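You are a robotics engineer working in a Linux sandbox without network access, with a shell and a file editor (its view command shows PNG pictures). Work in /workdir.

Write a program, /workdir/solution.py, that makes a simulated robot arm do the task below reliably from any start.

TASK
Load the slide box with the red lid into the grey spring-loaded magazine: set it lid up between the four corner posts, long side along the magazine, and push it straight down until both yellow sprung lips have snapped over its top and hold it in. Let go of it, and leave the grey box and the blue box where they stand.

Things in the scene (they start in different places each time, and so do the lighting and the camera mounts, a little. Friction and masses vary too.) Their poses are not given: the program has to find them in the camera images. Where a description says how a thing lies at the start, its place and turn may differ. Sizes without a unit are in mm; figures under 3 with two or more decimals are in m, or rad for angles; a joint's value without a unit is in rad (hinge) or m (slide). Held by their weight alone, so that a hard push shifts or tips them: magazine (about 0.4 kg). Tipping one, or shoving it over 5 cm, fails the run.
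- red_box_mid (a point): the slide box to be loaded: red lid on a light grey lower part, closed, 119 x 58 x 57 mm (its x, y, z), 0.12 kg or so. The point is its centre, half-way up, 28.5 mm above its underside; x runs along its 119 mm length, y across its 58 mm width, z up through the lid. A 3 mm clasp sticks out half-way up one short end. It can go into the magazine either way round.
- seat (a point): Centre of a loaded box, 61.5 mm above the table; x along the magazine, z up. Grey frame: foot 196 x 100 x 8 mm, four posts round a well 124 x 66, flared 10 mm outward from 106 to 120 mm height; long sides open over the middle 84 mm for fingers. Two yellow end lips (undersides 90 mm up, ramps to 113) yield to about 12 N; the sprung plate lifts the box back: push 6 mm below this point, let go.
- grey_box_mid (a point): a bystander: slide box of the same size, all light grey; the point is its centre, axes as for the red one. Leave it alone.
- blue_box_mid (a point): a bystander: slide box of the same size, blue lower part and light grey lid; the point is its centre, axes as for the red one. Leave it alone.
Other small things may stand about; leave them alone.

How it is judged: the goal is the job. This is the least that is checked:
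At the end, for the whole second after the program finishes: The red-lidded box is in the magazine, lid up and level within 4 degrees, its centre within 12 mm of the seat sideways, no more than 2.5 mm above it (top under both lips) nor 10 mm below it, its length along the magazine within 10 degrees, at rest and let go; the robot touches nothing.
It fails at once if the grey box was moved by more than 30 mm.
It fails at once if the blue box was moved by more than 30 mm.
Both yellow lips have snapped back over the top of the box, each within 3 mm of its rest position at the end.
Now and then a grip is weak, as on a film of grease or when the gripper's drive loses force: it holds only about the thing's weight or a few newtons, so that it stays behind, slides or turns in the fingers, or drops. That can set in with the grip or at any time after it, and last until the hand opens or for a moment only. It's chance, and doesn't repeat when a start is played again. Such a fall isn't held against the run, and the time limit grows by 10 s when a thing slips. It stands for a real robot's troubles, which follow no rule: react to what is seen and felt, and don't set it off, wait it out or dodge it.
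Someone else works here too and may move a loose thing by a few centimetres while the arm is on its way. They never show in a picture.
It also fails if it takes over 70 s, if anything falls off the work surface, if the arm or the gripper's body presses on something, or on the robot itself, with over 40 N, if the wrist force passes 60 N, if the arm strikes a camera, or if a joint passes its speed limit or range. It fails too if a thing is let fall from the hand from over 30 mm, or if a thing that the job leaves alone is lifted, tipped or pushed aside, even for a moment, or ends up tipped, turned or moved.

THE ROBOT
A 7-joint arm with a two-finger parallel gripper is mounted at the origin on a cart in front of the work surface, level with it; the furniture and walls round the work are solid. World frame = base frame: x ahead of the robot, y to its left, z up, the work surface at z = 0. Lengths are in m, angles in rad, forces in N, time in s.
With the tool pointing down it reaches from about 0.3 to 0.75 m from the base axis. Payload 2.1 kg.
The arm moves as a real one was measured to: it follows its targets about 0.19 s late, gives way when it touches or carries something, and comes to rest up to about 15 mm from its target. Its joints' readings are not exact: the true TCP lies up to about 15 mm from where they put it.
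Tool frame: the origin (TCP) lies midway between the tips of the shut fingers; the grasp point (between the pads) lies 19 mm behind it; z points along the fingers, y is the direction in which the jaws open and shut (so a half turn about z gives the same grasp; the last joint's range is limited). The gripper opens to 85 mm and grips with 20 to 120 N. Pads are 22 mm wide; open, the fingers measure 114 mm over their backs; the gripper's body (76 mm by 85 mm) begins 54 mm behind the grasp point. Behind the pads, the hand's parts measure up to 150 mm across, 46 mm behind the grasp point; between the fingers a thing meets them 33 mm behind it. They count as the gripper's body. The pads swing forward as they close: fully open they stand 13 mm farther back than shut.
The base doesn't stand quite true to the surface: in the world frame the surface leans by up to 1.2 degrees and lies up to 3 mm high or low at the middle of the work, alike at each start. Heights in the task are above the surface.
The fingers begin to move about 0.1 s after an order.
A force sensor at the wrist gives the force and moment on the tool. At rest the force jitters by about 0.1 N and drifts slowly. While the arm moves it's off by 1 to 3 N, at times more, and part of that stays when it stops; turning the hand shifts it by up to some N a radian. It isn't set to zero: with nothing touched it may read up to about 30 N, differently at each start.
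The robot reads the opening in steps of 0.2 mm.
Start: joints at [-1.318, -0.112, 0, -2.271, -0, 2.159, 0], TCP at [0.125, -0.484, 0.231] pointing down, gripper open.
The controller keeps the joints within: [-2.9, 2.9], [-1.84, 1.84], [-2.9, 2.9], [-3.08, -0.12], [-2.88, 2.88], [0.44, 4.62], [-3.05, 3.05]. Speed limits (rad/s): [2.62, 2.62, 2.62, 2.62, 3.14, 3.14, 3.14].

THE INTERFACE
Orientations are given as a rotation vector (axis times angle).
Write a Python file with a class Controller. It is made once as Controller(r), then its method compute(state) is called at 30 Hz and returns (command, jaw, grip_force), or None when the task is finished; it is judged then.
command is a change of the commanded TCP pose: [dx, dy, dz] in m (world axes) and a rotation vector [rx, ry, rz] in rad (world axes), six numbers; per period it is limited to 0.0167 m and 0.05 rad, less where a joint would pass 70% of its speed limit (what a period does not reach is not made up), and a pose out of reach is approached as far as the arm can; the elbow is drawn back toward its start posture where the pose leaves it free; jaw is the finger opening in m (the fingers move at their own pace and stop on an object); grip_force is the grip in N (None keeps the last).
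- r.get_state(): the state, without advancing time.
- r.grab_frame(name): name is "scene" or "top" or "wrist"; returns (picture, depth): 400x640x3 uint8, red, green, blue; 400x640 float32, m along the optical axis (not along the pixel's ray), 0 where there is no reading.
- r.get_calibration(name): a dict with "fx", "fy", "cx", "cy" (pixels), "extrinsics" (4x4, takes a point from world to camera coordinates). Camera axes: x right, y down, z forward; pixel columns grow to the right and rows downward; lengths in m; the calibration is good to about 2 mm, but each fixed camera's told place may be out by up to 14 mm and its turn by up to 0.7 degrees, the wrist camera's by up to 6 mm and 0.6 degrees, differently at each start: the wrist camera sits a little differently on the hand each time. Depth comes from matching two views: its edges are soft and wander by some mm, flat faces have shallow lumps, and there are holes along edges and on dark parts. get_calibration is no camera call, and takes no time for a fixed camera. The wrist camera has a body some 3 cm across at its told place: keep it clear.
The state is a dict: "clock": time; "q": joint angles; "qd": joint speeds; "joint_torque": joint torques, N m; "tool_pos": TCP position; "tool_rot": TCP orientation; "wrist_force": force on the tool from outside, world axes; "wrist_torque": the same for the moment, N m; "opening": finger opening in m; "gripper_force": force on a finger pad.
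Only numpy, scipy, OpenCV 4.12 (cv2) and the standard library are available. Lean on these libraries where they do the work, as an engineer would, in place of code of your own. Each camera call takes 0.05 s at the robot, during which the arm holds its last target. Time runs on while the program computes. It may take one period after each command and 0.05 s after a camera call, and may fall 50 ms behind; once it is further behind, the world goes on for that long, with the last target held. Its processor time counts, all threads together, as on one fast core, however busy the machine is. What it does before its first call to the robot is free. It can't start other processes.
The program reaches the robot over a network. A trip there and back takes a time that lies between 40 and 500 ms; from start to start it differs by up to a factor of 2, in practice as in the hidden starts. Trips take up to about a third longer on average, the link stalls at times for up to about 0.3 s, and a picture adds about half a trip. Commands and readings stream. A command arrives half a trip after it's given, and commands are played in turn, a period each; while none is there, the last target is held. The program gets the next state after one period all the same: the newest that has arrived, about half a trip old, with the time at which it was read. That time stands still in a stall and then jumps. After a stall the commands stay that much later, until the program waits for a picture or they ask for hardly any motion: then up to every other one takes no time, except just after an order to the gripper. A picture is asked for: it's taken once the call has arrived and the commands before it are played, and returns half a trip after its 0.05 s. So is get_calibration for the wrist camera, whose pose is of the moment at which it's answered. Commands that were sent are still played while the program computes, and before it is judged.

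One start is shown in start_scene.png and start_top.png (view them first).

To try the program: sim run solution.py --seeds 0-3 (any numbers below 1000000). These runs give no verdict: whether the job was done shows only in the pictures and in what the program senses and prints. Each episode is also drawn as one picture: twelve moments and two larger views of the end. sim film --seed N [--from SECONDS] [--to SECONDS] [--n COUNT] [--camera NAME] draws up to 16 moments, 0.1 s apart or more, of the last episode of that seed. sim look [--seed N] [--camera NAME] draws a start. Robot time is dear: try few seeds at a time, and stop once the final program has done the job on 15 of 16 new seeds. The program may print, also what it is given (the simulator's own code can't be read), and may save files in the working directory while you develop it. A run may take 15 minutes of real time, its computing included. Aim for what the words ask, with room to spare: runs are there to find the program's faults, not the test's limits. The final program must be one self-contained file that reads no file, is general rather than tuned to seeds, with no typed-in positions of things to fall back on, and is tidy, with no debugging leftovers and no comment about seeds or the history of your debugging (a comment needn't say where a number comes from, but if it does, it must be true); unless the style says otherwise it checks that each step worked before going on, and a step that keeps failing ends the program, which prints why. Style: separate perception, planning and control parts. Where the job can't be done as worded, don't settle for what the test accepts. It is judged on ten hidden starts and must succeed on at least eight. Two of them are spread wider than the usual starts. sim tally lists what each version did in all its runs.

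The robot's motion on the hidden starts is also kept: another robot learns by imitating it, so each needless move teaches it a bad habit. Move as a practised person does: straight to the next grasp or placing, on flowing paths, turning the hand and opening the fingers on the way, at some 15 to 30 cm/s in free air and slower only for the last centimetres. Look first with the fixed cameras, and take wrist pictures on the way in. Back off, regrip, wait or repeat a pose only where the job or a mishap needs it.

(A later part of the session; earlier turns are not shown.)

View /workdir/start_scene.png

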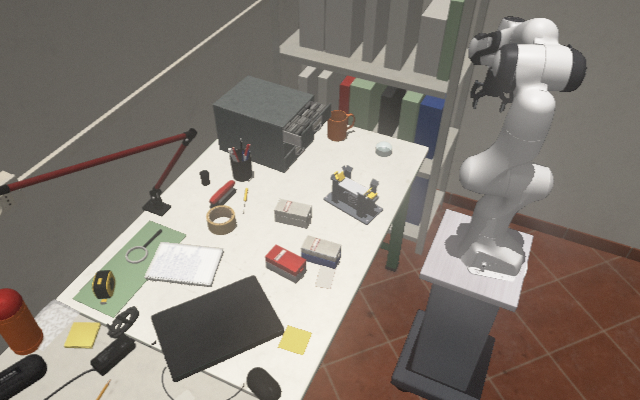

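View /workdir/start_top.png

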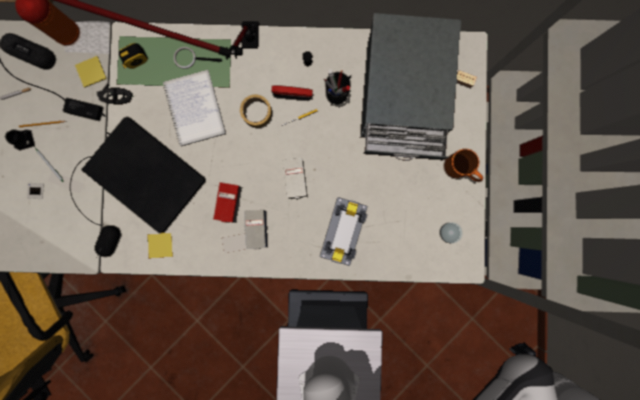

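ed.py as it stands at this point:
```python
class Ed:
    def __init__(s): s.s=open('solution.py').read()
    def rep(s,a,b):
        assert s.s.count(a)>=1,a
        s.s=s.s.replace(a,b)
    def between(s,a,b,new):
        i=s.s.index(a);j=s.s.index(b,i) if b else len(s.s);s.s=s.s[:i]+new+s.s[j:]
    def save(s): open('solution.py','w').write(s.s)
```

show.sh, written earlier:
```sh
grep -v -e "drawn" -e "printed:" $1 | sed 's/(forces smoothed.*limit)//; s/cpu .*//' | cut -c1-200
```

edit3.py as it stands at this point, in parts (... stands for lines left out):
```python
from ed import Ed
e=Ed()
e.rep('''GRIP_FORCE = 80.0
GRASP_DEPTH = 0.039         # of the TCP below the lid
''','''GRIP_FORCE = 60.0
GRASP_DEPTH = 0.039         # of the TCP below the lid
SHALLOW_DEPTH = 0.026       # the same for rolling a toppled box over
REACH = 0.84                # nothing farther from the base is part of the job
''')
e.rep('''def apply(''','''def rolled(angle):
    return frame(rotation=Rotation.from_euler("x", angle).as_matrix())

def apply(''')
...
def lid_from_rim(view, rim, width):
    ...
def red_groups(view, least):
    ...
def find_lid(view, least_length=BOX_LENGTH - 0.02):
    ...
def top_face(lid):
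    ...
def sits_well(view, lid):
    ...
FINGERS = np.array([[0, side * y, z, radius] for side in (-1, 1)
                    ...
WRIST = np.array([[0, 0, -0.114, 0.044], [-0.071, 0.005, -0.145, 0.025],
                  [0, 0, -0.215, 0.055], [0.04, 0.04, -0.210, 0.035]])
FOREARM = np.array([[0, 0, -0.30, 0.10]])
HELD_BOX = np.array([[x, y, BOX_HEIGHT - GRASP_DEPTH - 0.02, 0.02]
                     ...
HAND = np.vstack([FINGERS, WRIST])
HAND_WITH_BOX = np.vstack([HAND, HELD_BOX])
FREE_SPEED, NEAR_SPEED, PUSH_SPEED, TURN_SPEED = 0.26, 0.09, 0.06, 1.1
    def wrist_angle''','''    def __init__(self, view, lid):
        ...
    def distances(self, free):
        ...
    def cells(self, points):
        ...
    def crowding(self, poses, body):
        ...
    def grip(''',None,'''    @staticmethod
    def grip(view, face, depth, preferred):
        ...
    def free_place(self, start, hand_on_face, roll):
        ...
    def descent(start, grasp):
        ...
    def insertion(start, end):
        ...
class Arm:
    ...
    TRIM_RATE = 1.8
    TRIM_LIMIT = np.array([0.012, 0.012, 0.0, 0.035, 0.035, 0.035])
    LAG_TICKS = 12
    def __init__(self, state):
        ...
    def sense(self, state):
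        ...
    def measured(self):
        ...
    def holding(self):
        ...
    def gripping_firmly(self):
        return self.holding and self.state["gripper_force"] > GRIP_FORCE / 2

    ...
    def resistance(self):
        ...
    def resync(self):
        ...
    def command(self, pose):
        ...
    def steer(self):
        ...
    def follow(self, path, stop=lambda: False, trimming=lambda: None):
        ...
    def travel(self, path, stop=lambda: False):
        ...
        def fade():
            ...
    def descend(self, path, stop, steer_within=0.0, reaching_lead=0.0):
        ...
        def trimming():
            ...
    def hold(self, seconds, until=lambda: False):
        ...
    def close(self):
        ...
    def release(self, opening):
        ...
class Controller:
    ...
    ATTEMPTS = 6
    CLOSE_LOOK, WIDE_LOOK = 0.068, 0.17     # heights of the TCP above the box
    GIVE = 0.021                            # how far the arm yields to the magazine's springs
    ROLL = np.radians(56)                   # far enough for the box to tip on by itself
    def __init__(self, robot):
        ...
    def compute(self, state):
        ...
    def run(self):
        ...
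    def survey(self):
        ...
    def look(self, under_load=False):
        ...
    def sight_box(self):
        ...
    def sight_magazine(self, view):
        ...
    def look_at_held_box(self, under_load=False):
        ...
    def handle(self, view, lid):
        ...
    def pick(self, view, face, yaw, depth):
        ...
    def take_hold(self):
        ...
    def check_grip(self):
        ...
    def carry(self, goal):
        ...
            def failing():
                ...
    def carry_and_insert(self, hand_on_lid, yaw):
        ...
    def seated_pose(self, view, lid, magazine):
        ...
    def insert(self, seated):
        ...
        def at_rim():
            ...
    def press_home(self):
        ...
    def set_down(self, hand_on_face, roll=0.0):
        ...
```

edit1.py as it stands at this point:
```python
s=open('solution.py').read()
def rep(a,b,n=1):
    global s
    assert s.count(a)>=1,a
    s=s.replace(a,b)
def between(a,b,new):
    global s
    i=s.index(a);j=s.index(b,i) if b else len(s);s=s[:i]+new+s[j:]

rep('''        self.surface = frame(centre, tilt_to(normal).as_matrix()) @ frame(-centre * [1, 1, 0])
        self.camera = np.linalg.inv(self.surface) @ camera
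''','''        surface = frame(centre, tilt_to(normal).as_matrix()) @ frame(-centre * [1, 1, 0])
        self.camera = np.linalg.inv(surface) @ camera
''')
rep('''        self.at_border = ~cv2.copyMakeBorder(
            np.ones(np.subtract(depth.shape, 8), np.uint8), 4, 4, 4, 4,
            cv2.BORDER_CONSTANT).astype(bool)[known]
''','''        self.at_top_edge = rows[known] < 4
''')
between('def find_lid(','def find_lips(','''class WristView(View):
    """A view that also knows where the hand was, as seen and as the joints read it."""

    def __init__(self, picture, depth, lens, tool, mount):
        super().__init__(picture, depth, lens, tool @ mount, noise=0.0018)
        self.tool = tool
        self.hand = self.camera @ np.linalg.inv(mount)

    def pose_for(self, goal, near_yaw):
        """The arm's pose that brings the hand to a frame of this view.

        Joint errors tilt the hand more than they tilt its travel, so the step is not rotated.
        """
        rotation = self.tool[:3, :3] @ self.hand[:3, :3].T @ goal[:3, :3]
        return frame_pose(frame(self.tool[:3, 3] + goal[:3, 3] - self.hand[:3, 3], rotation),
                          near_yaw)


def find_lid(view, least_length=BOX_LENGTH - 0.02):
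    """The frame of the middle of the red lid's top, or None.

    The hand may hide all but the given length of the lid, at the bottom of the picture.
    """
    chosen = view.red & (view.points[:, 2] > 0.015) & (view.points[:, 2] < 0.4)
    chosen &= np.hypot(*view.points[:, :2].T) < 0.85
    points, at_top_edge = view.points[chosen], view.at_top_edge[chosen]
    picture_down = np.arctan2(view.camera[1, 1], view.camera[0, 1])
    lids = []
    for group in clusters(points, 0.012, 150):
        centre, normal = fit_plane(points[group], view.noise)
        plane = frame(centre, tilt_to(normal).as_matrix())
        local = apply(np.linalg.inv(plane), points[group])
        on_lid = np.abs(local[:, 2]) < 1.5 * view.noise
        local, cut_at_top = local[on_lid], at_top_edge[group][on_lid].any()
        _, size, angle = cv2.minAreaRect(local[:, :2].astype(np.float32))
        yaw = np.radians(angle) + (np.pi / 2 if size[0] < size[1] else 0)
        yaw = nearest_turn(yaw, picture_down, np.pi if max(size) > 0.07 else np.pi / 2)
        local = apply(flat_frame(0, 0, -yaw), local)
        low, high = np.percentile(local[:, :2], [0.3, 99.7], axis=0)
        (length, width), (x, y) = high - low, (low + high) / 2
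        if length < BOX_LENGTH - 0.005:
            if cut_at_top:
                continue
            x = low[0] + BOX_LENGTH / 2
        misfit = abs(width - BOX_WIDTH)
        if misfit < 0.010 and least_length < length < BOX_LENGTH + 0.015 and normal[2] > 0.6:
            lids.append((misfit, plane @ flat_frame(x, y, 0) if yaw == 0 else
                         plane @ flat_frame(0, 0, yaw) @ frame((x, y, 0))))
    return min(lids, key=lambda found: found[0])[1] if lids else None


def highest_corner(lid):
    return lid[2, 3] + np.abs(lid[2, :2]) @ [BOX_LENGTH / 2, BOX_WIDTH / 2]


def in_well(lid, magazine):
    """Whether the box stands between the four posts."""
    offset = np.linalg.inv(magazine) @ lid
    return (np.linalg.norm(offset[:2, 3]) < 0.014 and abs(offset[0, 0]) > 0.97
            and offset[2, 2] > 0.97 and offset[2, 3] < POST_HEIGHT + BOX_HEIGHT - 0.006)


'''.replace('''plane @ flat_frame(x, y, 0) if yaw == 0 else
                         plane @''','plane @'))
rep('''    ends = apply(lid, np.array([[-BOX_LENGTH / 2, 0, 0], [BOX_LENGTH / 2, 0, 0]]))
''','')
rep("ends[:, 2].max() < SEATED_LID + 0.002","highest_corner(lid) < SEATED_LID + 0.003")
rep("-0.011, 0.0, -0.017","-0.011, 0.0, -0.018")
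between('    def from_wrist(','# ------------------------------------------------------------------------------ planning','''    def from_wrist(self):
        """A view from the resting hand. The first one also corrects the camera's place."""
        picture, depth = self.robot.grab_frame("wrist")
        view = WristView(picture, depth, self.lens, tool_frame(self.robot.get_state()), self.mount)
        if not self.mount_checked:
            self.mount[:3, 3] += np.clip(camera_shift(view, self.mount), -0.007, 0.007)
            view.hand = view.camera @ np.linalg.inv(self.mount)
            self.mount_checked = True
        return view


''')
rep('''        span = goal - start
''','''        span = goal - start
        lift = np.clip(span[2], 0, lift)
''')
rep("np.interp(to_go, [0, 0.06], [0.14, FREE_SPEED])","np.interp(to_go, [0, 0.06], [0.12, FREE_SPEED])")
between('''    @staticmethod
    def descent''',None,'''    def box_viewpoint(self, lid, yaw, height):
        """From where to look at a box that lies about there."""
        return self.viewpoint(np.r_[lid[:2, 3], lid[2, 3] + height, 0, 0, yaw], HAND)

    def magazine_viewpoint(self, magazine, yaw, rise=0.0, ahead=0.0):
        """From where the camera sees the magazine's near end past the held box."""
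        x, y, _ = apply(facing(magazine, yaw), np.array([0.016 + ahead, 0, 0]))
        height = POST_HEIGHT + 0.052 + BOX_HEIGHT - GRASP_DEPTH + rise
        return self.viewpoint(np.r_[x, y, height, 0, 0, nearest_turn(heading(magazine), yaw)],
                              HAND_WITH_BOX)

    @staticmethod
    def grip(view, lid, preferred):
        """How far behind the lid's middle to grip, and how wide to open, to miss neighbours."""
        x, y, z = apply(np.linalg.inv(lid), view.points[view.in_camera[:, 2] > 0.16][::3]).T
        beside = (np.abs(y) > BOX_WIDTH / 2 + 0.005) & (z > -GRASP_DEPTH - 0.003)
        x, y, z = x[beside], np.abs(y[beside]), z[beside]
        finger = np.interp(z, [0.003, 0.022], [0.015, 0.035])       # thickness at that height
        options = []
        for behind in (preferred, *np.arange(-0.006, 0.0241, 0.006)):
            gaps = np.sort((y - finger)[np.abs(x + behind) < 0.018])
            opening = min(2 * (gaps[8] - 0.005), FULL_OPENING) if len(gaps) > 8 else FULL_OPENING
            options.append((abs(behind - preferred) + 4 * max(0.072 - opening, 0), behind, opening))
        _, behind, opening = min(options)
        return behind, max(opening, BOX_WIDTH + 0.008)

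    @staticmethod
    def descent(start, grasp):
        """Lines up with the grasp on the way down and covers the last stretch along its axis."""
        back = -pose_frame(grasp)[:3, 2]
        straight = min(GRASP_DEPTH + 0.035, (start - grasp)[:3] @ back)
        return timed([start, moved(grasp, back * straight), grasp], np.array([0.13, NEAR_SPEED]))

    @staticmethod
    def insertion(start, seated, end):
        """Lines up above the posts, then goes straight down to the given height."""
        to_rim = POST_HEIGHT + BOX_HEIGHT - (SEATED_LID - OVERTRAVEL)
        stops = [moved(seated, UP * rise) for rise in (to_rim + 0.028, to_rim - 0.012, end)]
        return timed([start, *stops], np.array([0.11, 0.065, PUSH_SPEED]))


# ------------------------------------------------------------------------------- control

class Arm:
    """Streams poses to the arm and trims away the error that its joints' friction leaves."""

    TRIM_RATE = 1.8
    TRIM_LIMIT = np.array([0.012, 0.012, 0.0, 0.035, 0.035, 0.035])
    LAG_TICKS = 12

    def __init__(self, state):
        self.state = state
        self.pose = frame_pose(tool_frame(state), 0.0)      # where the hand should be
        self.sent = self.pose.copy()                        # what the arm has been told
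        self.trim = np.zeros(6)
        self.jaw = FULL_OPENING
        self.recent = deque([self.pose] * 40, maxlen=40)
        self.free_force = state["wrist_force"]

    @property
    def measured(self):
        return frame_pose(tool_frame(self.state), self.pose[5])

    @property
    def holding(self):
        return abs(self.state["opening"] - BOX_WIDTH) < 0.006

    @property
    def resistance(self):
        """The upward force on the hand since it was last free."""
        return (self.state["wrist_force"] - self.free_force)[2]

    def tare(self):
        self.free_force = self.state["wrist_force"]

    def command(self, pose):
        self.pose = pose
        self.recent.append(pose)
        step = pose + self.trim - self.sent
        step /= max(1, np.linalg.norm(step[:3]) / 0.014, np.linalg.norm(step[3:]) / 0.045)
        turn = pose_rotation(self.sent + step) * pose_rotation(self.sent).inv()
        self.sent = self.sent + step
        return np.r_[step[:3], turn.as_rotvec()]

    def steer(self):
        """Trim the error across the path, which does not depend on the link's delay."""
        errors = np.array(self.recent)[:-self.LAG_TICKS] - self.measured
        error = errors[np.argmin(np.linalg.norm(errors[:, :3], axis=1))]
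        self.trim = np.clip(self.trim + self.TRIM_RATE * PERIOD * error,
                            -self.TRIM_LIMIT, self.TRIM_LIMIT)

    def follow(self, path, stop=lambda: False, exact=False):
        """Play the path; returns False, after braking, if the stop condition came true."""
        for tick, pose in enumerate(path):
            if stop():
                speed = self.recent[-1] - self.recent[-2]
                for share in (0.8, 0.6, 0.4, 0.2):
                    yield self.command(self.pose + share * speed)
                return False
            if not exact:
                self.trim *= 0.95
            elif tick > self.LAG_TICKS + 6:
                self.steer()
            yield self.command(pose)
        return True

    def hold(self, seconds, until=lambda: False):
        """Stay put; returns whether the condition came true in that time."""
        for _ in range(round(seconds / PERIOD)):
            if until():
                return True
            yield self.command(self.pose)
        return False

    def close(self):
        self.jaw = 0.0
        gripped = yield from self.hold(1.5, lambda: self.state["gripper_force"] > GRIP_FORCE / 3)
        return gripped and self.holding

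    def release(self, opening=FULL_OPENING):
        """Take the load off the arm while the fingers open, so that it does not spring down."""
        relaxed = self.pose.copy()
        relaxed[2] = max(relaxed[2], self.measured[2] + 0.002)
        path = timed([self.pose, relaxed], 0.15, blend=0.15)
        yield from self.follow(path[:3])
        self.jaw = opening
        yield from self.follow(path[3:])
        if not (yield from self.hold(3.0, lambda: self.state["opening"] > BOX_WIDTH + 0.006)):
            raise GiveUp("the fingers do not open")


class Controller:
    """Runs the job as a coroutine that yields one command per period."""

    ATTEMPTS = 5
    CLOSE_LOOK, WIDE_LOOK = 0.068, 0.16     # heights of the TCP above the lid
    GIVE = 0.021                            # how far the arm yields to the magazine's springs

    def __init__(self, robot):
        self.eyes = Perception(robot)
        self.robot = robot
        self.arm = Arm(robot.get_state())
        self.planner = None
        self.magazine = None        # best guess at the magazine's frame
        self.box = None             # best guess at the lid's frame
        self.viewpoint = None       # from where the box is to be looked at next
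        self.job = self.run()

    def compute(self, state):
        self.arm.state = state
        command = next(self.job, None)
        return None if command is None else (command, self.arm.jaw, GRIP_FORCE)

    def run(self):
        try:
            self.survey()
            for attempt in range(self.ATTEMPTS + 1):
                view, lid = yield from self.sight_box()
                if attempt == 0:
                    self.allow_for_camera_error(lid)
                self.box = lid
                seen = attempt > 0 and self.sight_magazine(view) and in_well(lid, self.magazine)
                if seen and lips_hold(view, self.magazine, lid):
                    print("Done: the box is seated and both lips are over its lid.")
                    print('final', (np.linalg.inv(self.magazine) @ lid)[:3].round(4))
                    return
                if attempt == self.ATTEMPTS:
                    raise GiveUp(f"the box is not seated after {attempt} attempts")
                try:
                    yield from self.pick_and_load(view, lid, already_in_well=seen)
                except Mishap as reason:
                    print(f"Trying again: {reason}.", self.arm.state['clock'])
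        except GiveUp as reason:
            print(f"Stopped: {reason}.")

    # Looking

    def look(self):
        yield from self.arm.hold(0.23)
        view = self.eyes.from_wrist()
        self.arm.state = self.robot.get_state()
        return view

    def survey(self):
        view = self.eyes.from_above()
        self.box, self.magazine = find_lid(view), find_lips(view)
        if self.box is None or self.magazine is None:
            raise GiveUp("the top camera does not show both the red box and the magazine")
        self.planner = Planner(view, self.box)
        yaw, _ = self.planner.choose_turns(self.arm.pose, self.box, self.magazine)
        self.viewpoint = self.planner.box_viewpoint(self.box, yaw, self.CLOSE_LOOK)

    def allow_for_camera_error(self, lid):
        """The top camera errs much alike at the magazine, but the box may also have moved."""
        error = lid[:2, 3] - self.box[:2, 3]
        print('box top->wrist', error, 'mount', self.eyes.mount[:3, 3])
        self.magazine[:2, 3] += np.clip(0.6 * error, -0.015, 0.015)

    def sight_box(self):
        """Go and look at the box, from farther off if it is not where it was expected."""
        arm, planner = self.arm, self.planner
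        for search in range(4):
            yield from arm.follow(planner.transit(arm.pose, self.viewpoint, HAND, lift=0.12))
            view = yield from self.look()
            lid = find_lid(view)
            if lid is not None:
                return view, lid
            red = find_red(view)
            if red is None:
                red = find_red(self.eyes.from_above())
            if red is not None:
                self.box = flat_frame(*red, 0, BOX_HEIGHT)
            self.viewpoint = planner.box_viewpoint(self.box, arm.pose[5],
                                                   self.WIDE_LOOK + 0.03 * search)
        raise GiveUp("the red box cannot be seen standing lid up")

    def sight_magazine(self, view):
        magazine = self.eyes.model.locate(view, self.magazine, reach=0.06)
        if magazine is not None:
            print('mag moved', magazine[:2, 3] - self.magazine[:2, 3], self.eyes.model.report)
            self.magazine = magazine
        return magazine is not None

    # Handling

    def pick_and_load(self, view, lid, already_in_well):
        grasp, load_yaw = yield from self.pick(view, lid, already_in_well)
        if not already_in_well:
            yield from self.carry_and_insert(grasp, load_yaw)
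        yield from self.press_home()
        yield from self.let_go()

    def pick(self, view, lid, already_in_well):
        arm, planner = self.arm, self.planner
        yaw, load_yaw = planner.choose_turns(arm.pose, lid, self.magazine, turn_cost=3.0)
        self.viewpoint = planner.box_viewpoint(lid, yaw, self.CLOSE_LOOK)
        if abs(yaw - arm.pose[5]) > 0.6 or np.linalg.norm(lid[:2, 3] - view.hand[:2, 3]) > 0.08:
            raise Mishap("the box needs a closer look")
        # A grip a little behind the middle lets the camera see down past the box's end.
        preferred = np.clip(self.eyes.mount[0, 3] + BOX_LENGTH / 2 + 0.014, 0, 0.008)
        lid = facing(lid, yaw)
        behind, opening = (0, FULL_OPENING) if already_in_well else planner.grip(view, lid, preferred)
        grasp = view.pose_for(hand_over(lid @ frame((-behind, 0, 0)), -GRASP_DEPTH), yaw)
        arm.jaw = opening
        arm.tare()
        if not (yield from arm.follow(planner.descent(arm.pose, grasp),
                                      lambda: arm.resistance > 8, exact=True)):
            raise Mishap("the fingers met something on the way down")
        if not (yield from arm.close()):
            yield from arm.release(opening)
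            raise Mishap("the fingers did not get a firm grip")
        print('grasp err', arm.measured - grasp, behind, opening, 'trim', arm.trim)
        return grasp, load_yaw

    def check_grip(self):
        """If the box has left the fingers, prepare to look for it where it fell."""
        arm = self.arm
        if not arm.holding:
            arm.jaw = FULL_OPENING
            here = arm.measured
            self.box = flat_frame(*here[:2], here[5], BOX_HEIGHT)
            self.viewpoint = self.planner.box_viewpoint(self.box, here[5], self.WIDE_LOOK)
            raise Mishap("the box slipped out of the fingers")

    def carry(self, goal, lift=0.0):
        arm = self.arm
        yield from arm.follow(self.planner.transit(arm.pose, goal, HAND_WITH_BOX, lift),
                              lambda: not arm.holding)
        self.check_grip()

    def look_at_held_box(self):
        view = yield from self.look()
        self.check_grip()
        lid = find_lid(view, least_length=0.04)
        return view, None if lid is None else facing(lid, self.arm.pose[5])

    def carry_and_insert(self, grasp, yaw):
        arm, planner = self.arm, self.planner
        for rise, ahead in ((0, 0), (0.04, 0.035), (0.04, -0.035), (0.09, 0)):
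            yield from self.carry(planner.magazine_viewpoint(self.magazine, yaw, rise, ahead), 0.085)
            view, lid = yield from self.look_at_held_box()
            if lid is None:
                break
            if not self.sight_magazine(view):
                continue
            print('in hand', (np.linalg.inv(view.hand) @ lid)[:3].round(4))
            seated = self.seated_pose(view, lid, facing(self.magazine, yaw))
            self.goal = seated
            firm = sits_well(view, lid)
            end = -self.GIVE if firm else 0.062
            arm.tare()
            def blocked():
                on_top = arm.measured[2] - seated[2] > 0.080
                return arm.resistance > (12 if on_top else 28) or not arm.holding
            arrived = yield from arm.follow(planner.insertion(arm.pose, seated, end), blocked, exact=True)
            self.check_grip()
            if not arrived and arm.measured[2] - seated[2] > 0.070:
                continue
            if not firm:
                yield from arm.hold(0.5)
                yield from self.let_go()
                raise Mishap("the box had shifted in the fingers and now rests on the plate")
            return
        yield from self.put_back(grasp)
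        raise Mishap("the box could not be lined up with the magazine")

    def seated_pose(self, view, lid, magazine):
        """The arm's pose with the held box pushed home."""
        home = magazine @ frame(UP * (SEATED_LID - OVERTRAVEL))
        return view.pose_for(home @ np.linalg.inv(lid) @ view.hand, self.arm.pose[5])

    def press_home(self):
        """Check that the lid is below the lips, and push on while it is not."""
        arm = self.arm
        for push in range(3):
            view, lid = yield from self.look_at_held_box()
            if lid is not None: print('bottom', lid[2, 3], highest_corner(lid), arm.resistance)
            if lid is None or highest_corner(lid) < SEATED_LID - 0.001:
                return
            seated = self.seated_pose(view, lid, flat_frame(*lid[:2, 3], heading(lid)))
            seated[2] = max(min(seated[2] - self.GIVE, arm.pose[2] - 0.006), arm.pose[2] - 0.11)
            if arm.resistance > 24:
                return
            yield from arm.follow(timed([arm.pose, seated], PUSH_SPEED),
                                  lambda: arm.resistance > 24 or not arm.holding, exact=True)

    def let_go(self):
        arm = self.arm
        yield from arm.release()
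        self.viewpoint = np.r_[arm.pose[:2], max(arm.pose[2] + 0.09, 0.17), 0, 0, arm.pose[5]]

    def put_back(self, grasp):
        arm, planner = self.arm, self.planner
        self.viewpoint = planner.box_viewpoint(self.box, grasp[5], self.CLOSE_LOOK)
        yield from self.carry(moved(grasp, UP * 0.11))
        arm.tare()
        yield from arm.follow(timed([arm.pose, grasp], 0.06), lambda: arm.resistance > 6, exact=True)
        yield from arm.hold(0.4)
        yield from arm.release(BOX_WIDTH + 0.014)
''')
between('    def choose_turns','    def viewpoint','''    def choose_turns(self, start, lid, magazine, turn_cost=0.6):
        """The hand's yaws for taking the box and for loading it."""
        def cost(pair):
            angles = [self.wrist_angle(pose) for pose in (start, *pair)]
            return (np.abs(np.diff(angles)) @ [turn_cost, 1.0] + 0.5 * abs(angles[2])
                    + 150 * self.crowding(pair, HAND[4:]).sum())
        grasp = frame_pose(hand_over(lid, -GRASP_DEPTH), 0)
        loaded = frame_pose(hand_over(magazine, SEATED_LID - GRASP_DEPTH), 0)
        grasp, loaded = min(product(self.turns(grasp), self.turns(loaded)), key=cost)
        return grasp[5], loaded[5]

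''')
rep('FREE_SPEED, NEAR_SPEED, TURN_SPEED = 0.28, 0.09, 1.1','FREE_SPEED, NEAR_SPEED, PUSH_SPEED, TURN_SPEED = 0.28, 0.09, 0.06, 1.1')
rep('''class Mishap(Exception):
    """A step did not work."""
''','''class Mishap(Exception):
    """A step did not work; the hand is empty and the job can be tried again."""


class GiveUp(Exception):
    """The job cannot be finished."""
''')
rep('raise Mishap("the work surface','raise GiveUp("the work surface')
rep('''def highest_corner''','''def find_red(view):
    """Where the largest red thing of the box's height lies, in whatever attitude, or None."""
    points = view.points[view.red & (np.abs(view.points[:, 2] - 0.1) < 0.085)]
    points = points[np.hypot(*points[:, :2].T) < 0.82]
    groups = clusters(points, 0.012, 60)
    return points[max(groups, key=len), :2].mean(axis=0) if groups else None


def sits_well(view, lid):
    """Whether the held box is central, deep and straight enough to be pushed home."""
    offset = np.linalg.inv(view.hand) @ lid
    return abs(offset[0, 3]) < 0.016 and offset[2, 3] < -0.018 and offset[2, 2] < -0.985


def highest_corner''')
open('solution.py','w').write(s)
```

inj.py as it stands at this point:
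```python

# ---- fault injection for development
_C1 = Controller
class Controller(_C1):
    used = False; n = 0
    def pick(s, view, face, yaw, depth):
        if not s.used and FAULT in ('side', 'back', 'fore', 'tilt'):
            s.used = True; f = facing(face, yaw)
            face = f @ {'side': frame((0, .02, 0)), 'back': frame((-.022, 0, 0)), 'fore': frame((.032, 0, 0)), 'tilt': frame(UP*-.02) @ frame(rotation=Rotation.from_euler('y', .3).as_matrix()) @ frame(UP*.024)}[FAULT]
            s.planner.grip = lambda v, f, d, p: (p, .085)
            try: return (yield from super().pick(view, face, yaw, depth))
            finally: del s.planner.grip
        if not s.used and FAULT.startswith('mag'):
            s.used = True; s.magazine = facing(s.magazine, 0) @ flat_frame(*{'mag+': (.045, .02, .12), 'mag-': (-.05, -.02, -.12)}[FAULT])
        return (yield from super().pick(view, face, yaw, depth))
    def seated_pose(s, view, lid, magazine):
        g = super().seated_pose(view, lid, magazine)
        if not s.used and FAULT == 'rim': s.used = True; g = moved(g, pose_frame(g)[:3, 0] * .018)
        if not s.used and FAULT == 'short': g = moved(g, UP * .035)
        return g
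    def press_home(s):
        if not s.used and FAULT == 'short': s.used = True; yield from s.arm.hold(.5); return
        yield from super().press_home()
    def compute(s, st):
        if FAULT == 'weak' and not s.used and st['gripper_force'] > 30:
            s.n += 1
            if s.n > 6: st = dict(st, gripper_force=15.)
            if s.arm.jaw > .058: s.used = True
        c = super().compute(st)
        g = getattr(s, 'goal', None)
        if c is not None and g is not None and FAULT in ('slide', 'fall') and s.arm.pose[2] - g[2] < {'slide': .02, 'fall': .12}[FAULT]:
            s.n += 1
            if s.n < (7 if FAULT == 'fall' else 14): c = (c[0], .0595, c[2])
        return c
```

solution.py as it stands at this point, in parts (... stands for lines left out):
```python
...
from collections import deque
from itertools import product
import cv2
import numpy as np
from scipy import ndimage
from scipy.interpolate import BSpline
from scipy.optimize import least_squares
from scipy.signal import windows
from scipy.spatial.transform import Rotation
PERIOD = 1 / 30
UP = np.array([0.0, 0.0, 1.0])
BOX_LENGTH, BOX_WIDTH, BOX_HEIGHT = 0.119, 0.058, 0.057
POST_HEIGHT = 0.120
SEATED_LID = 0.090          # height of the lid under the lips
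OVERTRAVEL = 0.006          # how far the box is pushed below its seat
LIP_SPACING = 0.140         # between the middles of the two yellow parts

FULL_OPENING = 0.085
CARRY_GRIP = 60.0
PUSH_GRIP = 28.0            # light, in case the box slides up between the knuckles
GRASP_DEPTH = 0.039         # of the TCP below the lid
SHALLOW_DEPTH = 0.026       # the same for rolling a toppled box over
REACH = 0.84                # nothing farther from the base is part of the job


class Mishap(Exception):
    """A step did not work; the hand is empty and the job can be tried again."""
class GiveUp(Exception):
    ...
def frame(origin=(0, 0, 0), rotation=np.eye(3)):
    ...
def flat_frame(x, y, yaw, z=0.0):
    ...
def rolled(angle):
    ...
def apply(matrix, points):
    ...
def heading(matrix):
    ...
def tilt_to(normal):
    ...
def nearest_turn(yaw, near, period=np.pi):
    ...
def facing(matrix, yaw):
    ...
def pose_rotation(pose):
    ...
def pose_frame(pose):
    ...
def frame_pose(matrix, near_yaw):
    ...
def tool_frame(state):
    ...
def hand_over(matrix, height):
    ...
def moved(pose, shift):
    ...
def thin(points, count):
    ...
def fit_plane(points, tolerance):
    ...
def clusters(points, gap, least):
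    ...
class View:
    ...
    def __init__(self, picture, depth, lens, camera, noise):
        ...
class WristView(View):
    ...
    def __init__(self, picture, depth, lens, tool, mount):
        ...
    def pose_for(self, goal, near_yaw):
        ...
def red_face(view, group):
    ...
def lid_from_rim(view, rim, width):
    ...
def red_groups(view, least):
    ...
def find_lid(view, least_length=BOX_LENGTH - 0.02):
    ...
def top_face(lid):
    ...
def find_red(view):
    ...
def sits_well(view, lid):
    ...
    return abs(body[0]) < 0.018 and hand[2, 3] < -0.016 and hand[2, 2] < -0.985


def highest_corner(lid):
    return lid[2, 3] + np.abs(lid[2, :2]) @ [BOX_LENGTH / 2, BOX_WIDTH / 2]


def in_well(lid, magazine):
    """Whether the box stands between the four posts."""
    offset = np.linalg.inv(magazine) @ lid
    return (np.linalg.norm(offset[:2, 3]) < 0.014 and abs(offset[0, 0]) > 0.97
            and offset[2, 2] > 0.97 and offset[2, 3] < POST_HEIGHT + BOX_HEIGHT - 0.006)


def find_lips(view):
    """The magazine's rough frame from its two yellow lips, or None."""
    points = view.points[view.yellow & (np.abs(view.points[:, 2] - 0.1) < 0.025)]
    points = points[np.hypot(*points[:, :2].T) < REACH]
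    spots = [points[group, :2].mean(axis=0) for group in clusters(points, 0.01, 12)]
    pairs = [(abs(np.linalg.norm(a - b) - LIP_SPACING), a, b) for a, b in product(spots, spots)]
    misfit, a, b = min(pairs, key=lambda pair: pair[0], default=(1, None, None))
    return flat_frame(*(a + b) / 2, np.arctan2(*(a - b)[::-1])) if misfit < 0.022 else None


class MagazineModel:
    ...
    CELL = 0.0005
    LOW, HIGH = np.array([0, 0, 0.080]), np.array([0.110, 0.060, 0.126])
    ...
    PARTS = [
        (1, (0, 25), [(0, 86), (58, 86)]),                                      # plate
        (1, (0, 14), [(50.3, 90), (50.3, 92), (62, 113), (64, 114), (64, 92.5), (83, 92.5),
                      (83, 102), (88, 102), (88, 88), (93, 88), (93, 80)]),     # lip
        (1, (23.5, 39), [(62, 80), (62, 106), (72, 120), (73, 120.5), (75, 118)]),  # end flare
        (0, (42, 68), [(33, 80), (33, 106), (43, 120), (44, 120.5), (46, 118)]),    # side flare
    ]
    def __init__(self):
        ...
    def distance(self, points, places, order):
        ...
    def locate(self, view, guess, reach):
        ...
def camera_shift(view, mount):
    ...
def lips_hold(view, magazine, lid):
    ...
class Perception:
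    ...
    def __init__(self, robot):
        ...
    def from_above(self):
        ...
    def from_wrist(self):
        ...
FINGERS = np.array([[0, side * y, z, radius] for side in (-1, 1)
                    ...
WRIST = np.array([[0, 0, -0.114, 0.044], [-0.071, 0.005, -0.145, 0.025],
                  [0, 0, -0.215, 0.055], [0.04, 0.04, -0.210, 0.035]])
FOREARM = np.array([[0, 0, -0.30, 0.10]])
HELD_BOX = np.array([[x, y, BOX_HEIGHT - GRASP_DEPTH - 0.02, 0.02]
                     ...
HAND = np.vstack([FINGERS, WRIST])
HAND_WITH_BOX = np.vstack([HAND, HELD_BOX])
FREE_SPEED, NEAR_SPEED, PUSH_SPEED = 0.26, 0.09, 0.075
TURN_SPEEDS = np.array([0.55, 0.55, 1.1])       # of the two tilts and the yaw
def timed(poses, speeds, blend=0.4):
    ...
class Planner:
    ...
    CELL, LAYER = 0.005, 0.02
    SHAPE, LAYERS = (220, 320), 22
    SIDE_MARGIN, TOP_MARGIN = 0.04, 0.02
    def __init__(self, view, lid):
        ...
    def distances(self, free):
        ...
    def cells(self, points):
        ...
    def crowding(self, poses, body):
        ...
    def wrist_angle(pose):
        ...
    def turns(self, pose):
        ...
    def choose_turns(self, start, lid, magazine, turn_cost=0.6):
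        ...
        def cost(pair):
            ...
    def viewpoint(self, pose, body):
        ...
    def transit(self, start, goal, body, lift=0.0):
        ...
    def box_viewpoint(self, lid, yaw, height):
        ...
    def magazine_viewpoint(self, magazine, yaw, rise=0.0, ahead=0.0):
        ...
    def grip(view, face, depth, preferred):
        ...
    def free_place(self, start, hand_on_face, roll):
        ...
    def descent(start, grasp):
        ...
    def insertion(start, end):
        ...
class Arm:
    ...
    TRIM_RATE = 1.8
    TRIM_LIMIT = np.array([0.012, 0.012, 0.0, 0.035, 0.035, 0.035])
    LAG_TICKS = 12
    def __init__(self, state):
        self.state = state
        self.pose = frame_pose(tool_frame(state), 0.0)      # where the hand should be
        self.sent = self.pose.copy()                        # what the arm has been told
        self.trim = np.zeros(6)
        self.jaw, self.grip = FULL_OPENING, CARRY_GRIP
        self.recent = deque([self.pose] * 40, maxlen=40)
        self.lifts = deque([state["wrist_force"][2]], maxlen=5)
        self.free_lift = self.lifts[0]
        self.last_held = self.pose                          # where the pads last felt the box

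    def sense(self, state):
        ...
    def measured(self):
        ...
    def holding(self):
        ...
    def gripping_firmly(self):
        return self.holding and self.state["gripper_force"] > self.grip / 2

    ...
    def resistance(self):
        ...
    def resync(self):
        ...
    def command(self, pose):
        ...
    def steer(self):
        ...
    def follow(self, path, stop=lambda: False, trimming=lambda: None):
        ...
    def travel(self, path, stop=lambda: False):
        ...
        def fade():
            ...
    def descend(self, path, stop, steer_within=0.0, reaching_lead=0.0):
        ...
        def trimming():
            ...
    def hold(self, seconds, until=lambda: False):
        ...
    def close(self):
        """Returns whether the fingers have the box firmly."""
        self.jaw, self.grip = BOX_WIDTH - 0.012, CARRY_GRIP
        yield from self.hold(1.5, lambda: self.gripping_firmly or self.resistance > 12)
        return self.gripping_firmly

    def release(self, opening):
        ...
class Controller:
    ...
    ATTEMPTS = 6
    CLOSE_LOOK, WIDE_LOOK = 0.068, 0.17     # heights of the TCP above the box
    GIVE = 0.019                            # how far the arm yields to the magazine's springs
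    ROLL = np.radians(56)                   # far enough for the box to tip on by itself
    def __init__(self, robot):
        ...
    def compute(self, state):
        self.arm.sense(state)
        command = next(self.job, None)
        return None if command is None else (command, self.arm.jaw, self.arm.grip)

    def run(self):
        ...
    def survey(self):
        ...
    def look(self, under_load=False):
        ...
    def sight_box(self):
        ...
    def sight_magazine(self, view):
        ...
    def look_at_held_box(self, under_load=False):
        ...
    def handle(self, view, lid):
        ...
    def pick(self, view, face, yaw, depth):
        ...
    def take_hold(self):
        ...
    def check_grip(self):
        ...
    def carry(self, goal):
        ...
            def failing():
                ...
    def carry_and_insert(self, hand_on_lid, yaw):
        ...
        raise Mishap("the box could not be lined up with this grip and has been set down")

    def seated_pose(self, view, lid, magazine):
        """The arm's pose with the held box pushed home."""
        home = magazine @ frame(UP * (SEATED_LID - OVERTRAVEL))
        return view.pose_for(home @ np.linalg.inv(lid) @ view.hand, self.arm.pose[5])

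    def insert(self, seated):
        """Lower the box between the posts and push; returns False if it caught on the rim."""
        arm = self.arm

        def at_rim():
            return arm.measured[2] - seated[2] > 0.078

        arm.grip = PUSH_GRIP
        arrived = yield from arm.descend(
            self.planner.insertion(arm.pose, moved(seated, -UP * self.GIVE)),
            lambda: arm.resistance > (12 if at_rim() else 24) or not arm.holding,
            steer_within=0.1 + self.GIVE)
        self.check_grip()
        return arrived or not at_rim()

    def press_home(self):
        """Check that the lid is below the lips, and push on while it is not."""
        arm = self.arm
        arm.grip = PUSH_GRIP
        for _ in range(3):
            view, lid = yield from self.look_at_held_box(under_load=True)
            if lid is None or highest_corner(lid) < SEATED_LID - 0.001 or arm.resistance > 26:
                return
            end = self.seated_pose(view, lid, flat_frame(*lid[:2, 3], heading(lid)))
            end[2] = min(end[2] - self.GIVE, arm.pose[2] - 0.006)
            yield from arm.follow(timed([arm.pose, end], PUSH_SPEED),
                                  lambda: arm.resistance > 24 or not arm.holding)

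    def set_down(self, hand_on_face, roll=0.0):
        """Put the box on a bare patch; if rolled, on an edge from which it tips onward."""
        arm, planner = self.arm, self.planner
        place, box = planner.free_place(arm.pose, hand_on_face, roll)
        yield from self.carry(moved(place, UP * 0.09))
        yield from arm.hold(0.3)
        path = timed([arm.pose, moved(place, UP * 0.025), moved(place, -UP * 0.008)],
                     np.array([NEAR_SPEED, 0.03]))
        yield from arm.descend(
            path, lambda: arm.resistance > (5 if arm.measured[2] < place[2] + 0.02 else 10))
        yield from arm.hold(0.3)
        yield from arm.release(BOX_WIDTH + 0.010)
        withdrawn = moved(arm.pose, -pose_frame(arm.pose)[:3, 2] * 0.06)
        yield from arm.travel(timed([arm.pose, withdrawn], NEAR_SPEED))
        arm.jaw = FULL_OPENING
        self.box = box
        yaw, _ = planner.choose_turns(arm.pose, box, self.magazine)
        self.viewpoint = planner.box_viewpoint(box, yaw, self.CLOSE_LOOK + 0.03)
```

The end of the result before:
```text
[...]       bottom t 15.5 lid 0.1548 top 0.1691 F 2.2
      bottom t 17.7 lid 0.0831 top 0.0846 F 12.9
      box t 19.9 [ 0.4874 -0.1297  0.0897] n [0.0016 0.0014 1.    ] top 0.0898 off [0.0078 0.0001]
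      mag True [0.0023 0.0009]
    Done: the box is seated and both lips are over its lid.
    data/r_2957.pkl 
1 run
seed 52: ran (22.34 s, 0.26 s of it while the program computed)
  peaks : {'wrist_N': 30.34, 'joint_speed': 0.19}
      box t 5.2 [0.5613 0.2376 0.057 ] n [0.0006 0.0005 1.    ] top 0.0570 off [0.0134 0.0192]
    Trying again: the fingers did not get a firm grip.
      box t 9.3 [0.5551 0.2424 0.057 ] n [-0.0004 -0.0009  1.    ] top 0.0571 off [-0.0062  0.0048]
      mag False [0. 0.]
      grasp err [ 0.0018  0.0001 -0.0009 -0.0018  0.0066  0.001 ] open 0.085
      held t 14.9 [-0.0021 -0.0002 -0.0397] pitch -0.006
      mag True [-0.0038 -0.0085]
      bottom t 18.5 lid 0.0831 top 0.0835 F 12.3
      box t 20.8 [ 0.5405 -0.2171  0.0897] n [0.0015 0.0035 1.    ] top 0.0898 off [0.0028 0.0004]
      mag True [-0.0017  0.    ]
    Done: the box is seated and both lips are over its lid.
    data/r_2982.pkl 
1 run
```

```bash
cd /workdir; python3 - <<'EOF'
from ed import Ed
e=Ed()
e.rep("CARRY_GRIP = 60.0\nPUSH_GRIP = 28.0            # light, in case the box slides up between the knuckles\n","GRIP_FORCE = 60.0\n")
e.rep("> self.grip / 2","> GRIP_FORCE / 2")
e.rep("self.arm.jaw, self.arm.grip)","self.arm.jaw, GRIP_FORCE)")
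e.rep("self.jaw, self.grip = FULL_OPENING, CARRY_GRIP","self.jaw = FULL_OPENING")
e.rep("self.jaw, self.grip = BOX_WIDTH - 0.012, CARRY_GRIP","self.jaw = BOX_WIDTH - 0.012        # no farther, lest they shove a box that has slipped")
e.rep("        arm.grip = PUSH_GRIP\n","")
e.rep("GRASP_DEPTH = 0.039 ","GRASP_DEPTH = 0.036 ")
e.between('def in_well','def find_lips','''def in_well(lid, magazine):
    """Whether the box stands lid up between the four posts, sunk past the lips' ramps."""
    offset = np.linalg.inv(magazine) @ lid
    return (np.linalg.norm(offset[:2, 3]) < 0.02 and offset[2, 2] > 0.9
            and offset[2, 3] < SEATED_LID + BOX_HEIGHT + 0.005)


''')
e.between('    def insert(','    def set_down','''    def insert(self, seated):
        """Lower the box between the posts and push; returns False if it caught on the rim."""
        arm = self.arm

        def at_rim():
            return arm.measured[2] - seated[2] > 0.072

        def stop():
            return (arm.resistance > 12 or not arm.holding) if at_rim() else self.must_ease_off()

        arrived = yield from arm.descend(
            self.planner.insertion(arm.pose, moved(seated, -UP * self.GIVE)), stop,
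            steer_within=0.1 + self.GIVE)
        self.check_grip()
        return arrived or not at_rim()

    def must_ease_off(self):
        """Pushing on with a weak grip would wedge the box between the knuckles."""
        return self.arm.resistance > 24 or not self.arm.gripping_firmly

    def press_home(self):
        """Check that the lid is below the lips, and push on while it is not."""
        arm = self.arm
        for _ in range(3):
            if self.must_ease_off():
                return
            view, lid = yield from self.look_at_held_box(under_load=True)
            if lid is None or highest_corner(lid) < SEATED_LID - 0.001:
                return
            end = self.seated_pose(view, lid, flat_frame(*lid[:2, 3], heading(lid)))
            end[2] = min(end[2] - self.GIVE, arm.pose[2] - 0.006)
            yield from arm.follow(timed([arm.pose, end], PUSH_SPEED), self.must_ease_off)

''')
e.save()
s=open('inj.py').read()
s=s.replace("            if s.n < (7 if FAULT == 'fall' else 14): c = (c[0], .0595, c[2])","            if s.arm.jaw > .058: s.used = True\n            if s.n < (7 if FAULT == 'fall' else DUR) and not s.used: c = (c[0], .0595 if FAULT == 'fall' else .0585, c[2])")
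open('inj.py','w').write(s)
EOF
(cat solution.py wrap.py inj.py; echo "FAULT='slide';DUR=999") > dev_slide.py; sim run dev_slide.py --seeds 49,51 > o.txt; sh show.sh o.txt;(cat solution.py wrap.py inj.py; echo "FAULT='slide';DUR=4") > dev_slide.py; sim run dev_slide.py --seeds 53,54 > o.txt; sh show.sh o.txt
```

```text
seed 49: ran (16.13 s, 0.33 s of it while the program computed)
  peaks : {'wrist_N': 9.14, 'joint_speed': 0.25}; upsets: ['red_box was moved 26 mm at 3.9 s']
      box t 4.9 [0.6168 0.1626 0.0571] n [ 0.0001 -0.0013  1.    ] top 0.0572 off [0.0153 0.0229]
      grasp err [ 0.0026 -0.0006 -0.0005 -0.0044  0.0032 -0.002 ] open 0.085
      held t 9.6 [ 0.0041 -0.0003 -0.0369] pitch -0.010
      mag True [ 0.0003 -0.0251]
      box t 14.6 [ 0.5544 -0.056   0.0898] n [ 0.001  -0.0008  1.    ] top 0.0899 off [0.0028 0.0008]
      mag True [-0.001   0.0014]
    Done: the box is seated and both lips are over its lid.
    data/r_3025.pkl 
seed 51: ran (17.43 s, 0.29 s of it while the program computed)
  peaks : {'wrist_N': 10.96, 'joint_speed': 0.21}
      box t 5.3 [0.6157 0.0264 0.0569] n [-0.0013  0.001   1.    ] top 0.0570 off [ 0.0196 -0.019 ]
      grasp err [ 0.0027 -0.0001  0.0001  0.0005  0.0069 -0.0072] open 0.085
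      held t 10.5 [-0.0003  0.0001 -0.0363] pitch -0.009
      mag True [-0.0026 -0.0121]
      box t 15.8 [ 0.4564 -0.2022  0.0894] n [-0.0006  0.0012  1.    ] top 0.0895 off [0.0037 0.0007]
      mag True [-0.0003  0.0006]
    Done: the box is seated and both lips are over its lid.
    data/r_3023.pkl 
2 run
seed 53: ran (17.55 s, 0.28 s of it while the program computed)
  peaks : {'wrist_N': 13.7, 'joint_speed': 0.32}
      box t 4.9 [0.3872 0.191  0.0569] n [0.0007 0.0014 1.    ] top 0.0570 off [0.0153 0.0093]
      grasp err [ 0.0015  0.0007 -0.     -0.0012  0.0096  0.002 ] open 0.085
      held t 9.6 [ 0.0011 -0.     -0.0348] pitch -0.008
      mag True [ 0.001  -0.0035]
      bottom t 12.7 lid 0.0918 top 0.0924 F 9.1
      bottom t 13.9 lid 0.0796 top 0.0801 F 14.5
      box t 16.0 [ 0.493  -0.0325  0.0895] n [-0.0008  0.001   1.    ] top 0.0896 off [0.0024 0.0005]
      mag True [-0.0016  0.0008]
    Done: the box is seated and both lips are over its lid.
    data/r_3066.pkl 
seed 54: ran (16.92 s, 0.38 s of it while the program computed)
  peaks : {'wrist_N': 10.54, 'joint_speed': 0.33}; upsets: ['red_box was moved 30 mm at 3.8 s']
      box t 4.8 [0.5051 0.1078 0.0569] n [0.0015 0.0021 1.    ] top 0.0570 off [-0.0173 -0.0217]
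      grasp err [ 0.0016 -0.     -0.0003  0.0004  0.0065  0.0079] open 0.085
      held t 9.7 [-0.0014 -0.0001 -0.0364] pitch -0.002
      mag True [0.0025 0.0124]
      bottom t 13.1 lid 0.0867 top 0.0873 F 11.4
      box t 15.4 [ 0.4457 -0.1183  0.0894] n [0.0008 0.0007 1.    ] top 0.0895 off [0.0035 0.0001]
      mag True [0.0001 0.0008]
    Done: the box is seated and both lips are over its lid.
    data/r_3067.pkl 
2 run
```

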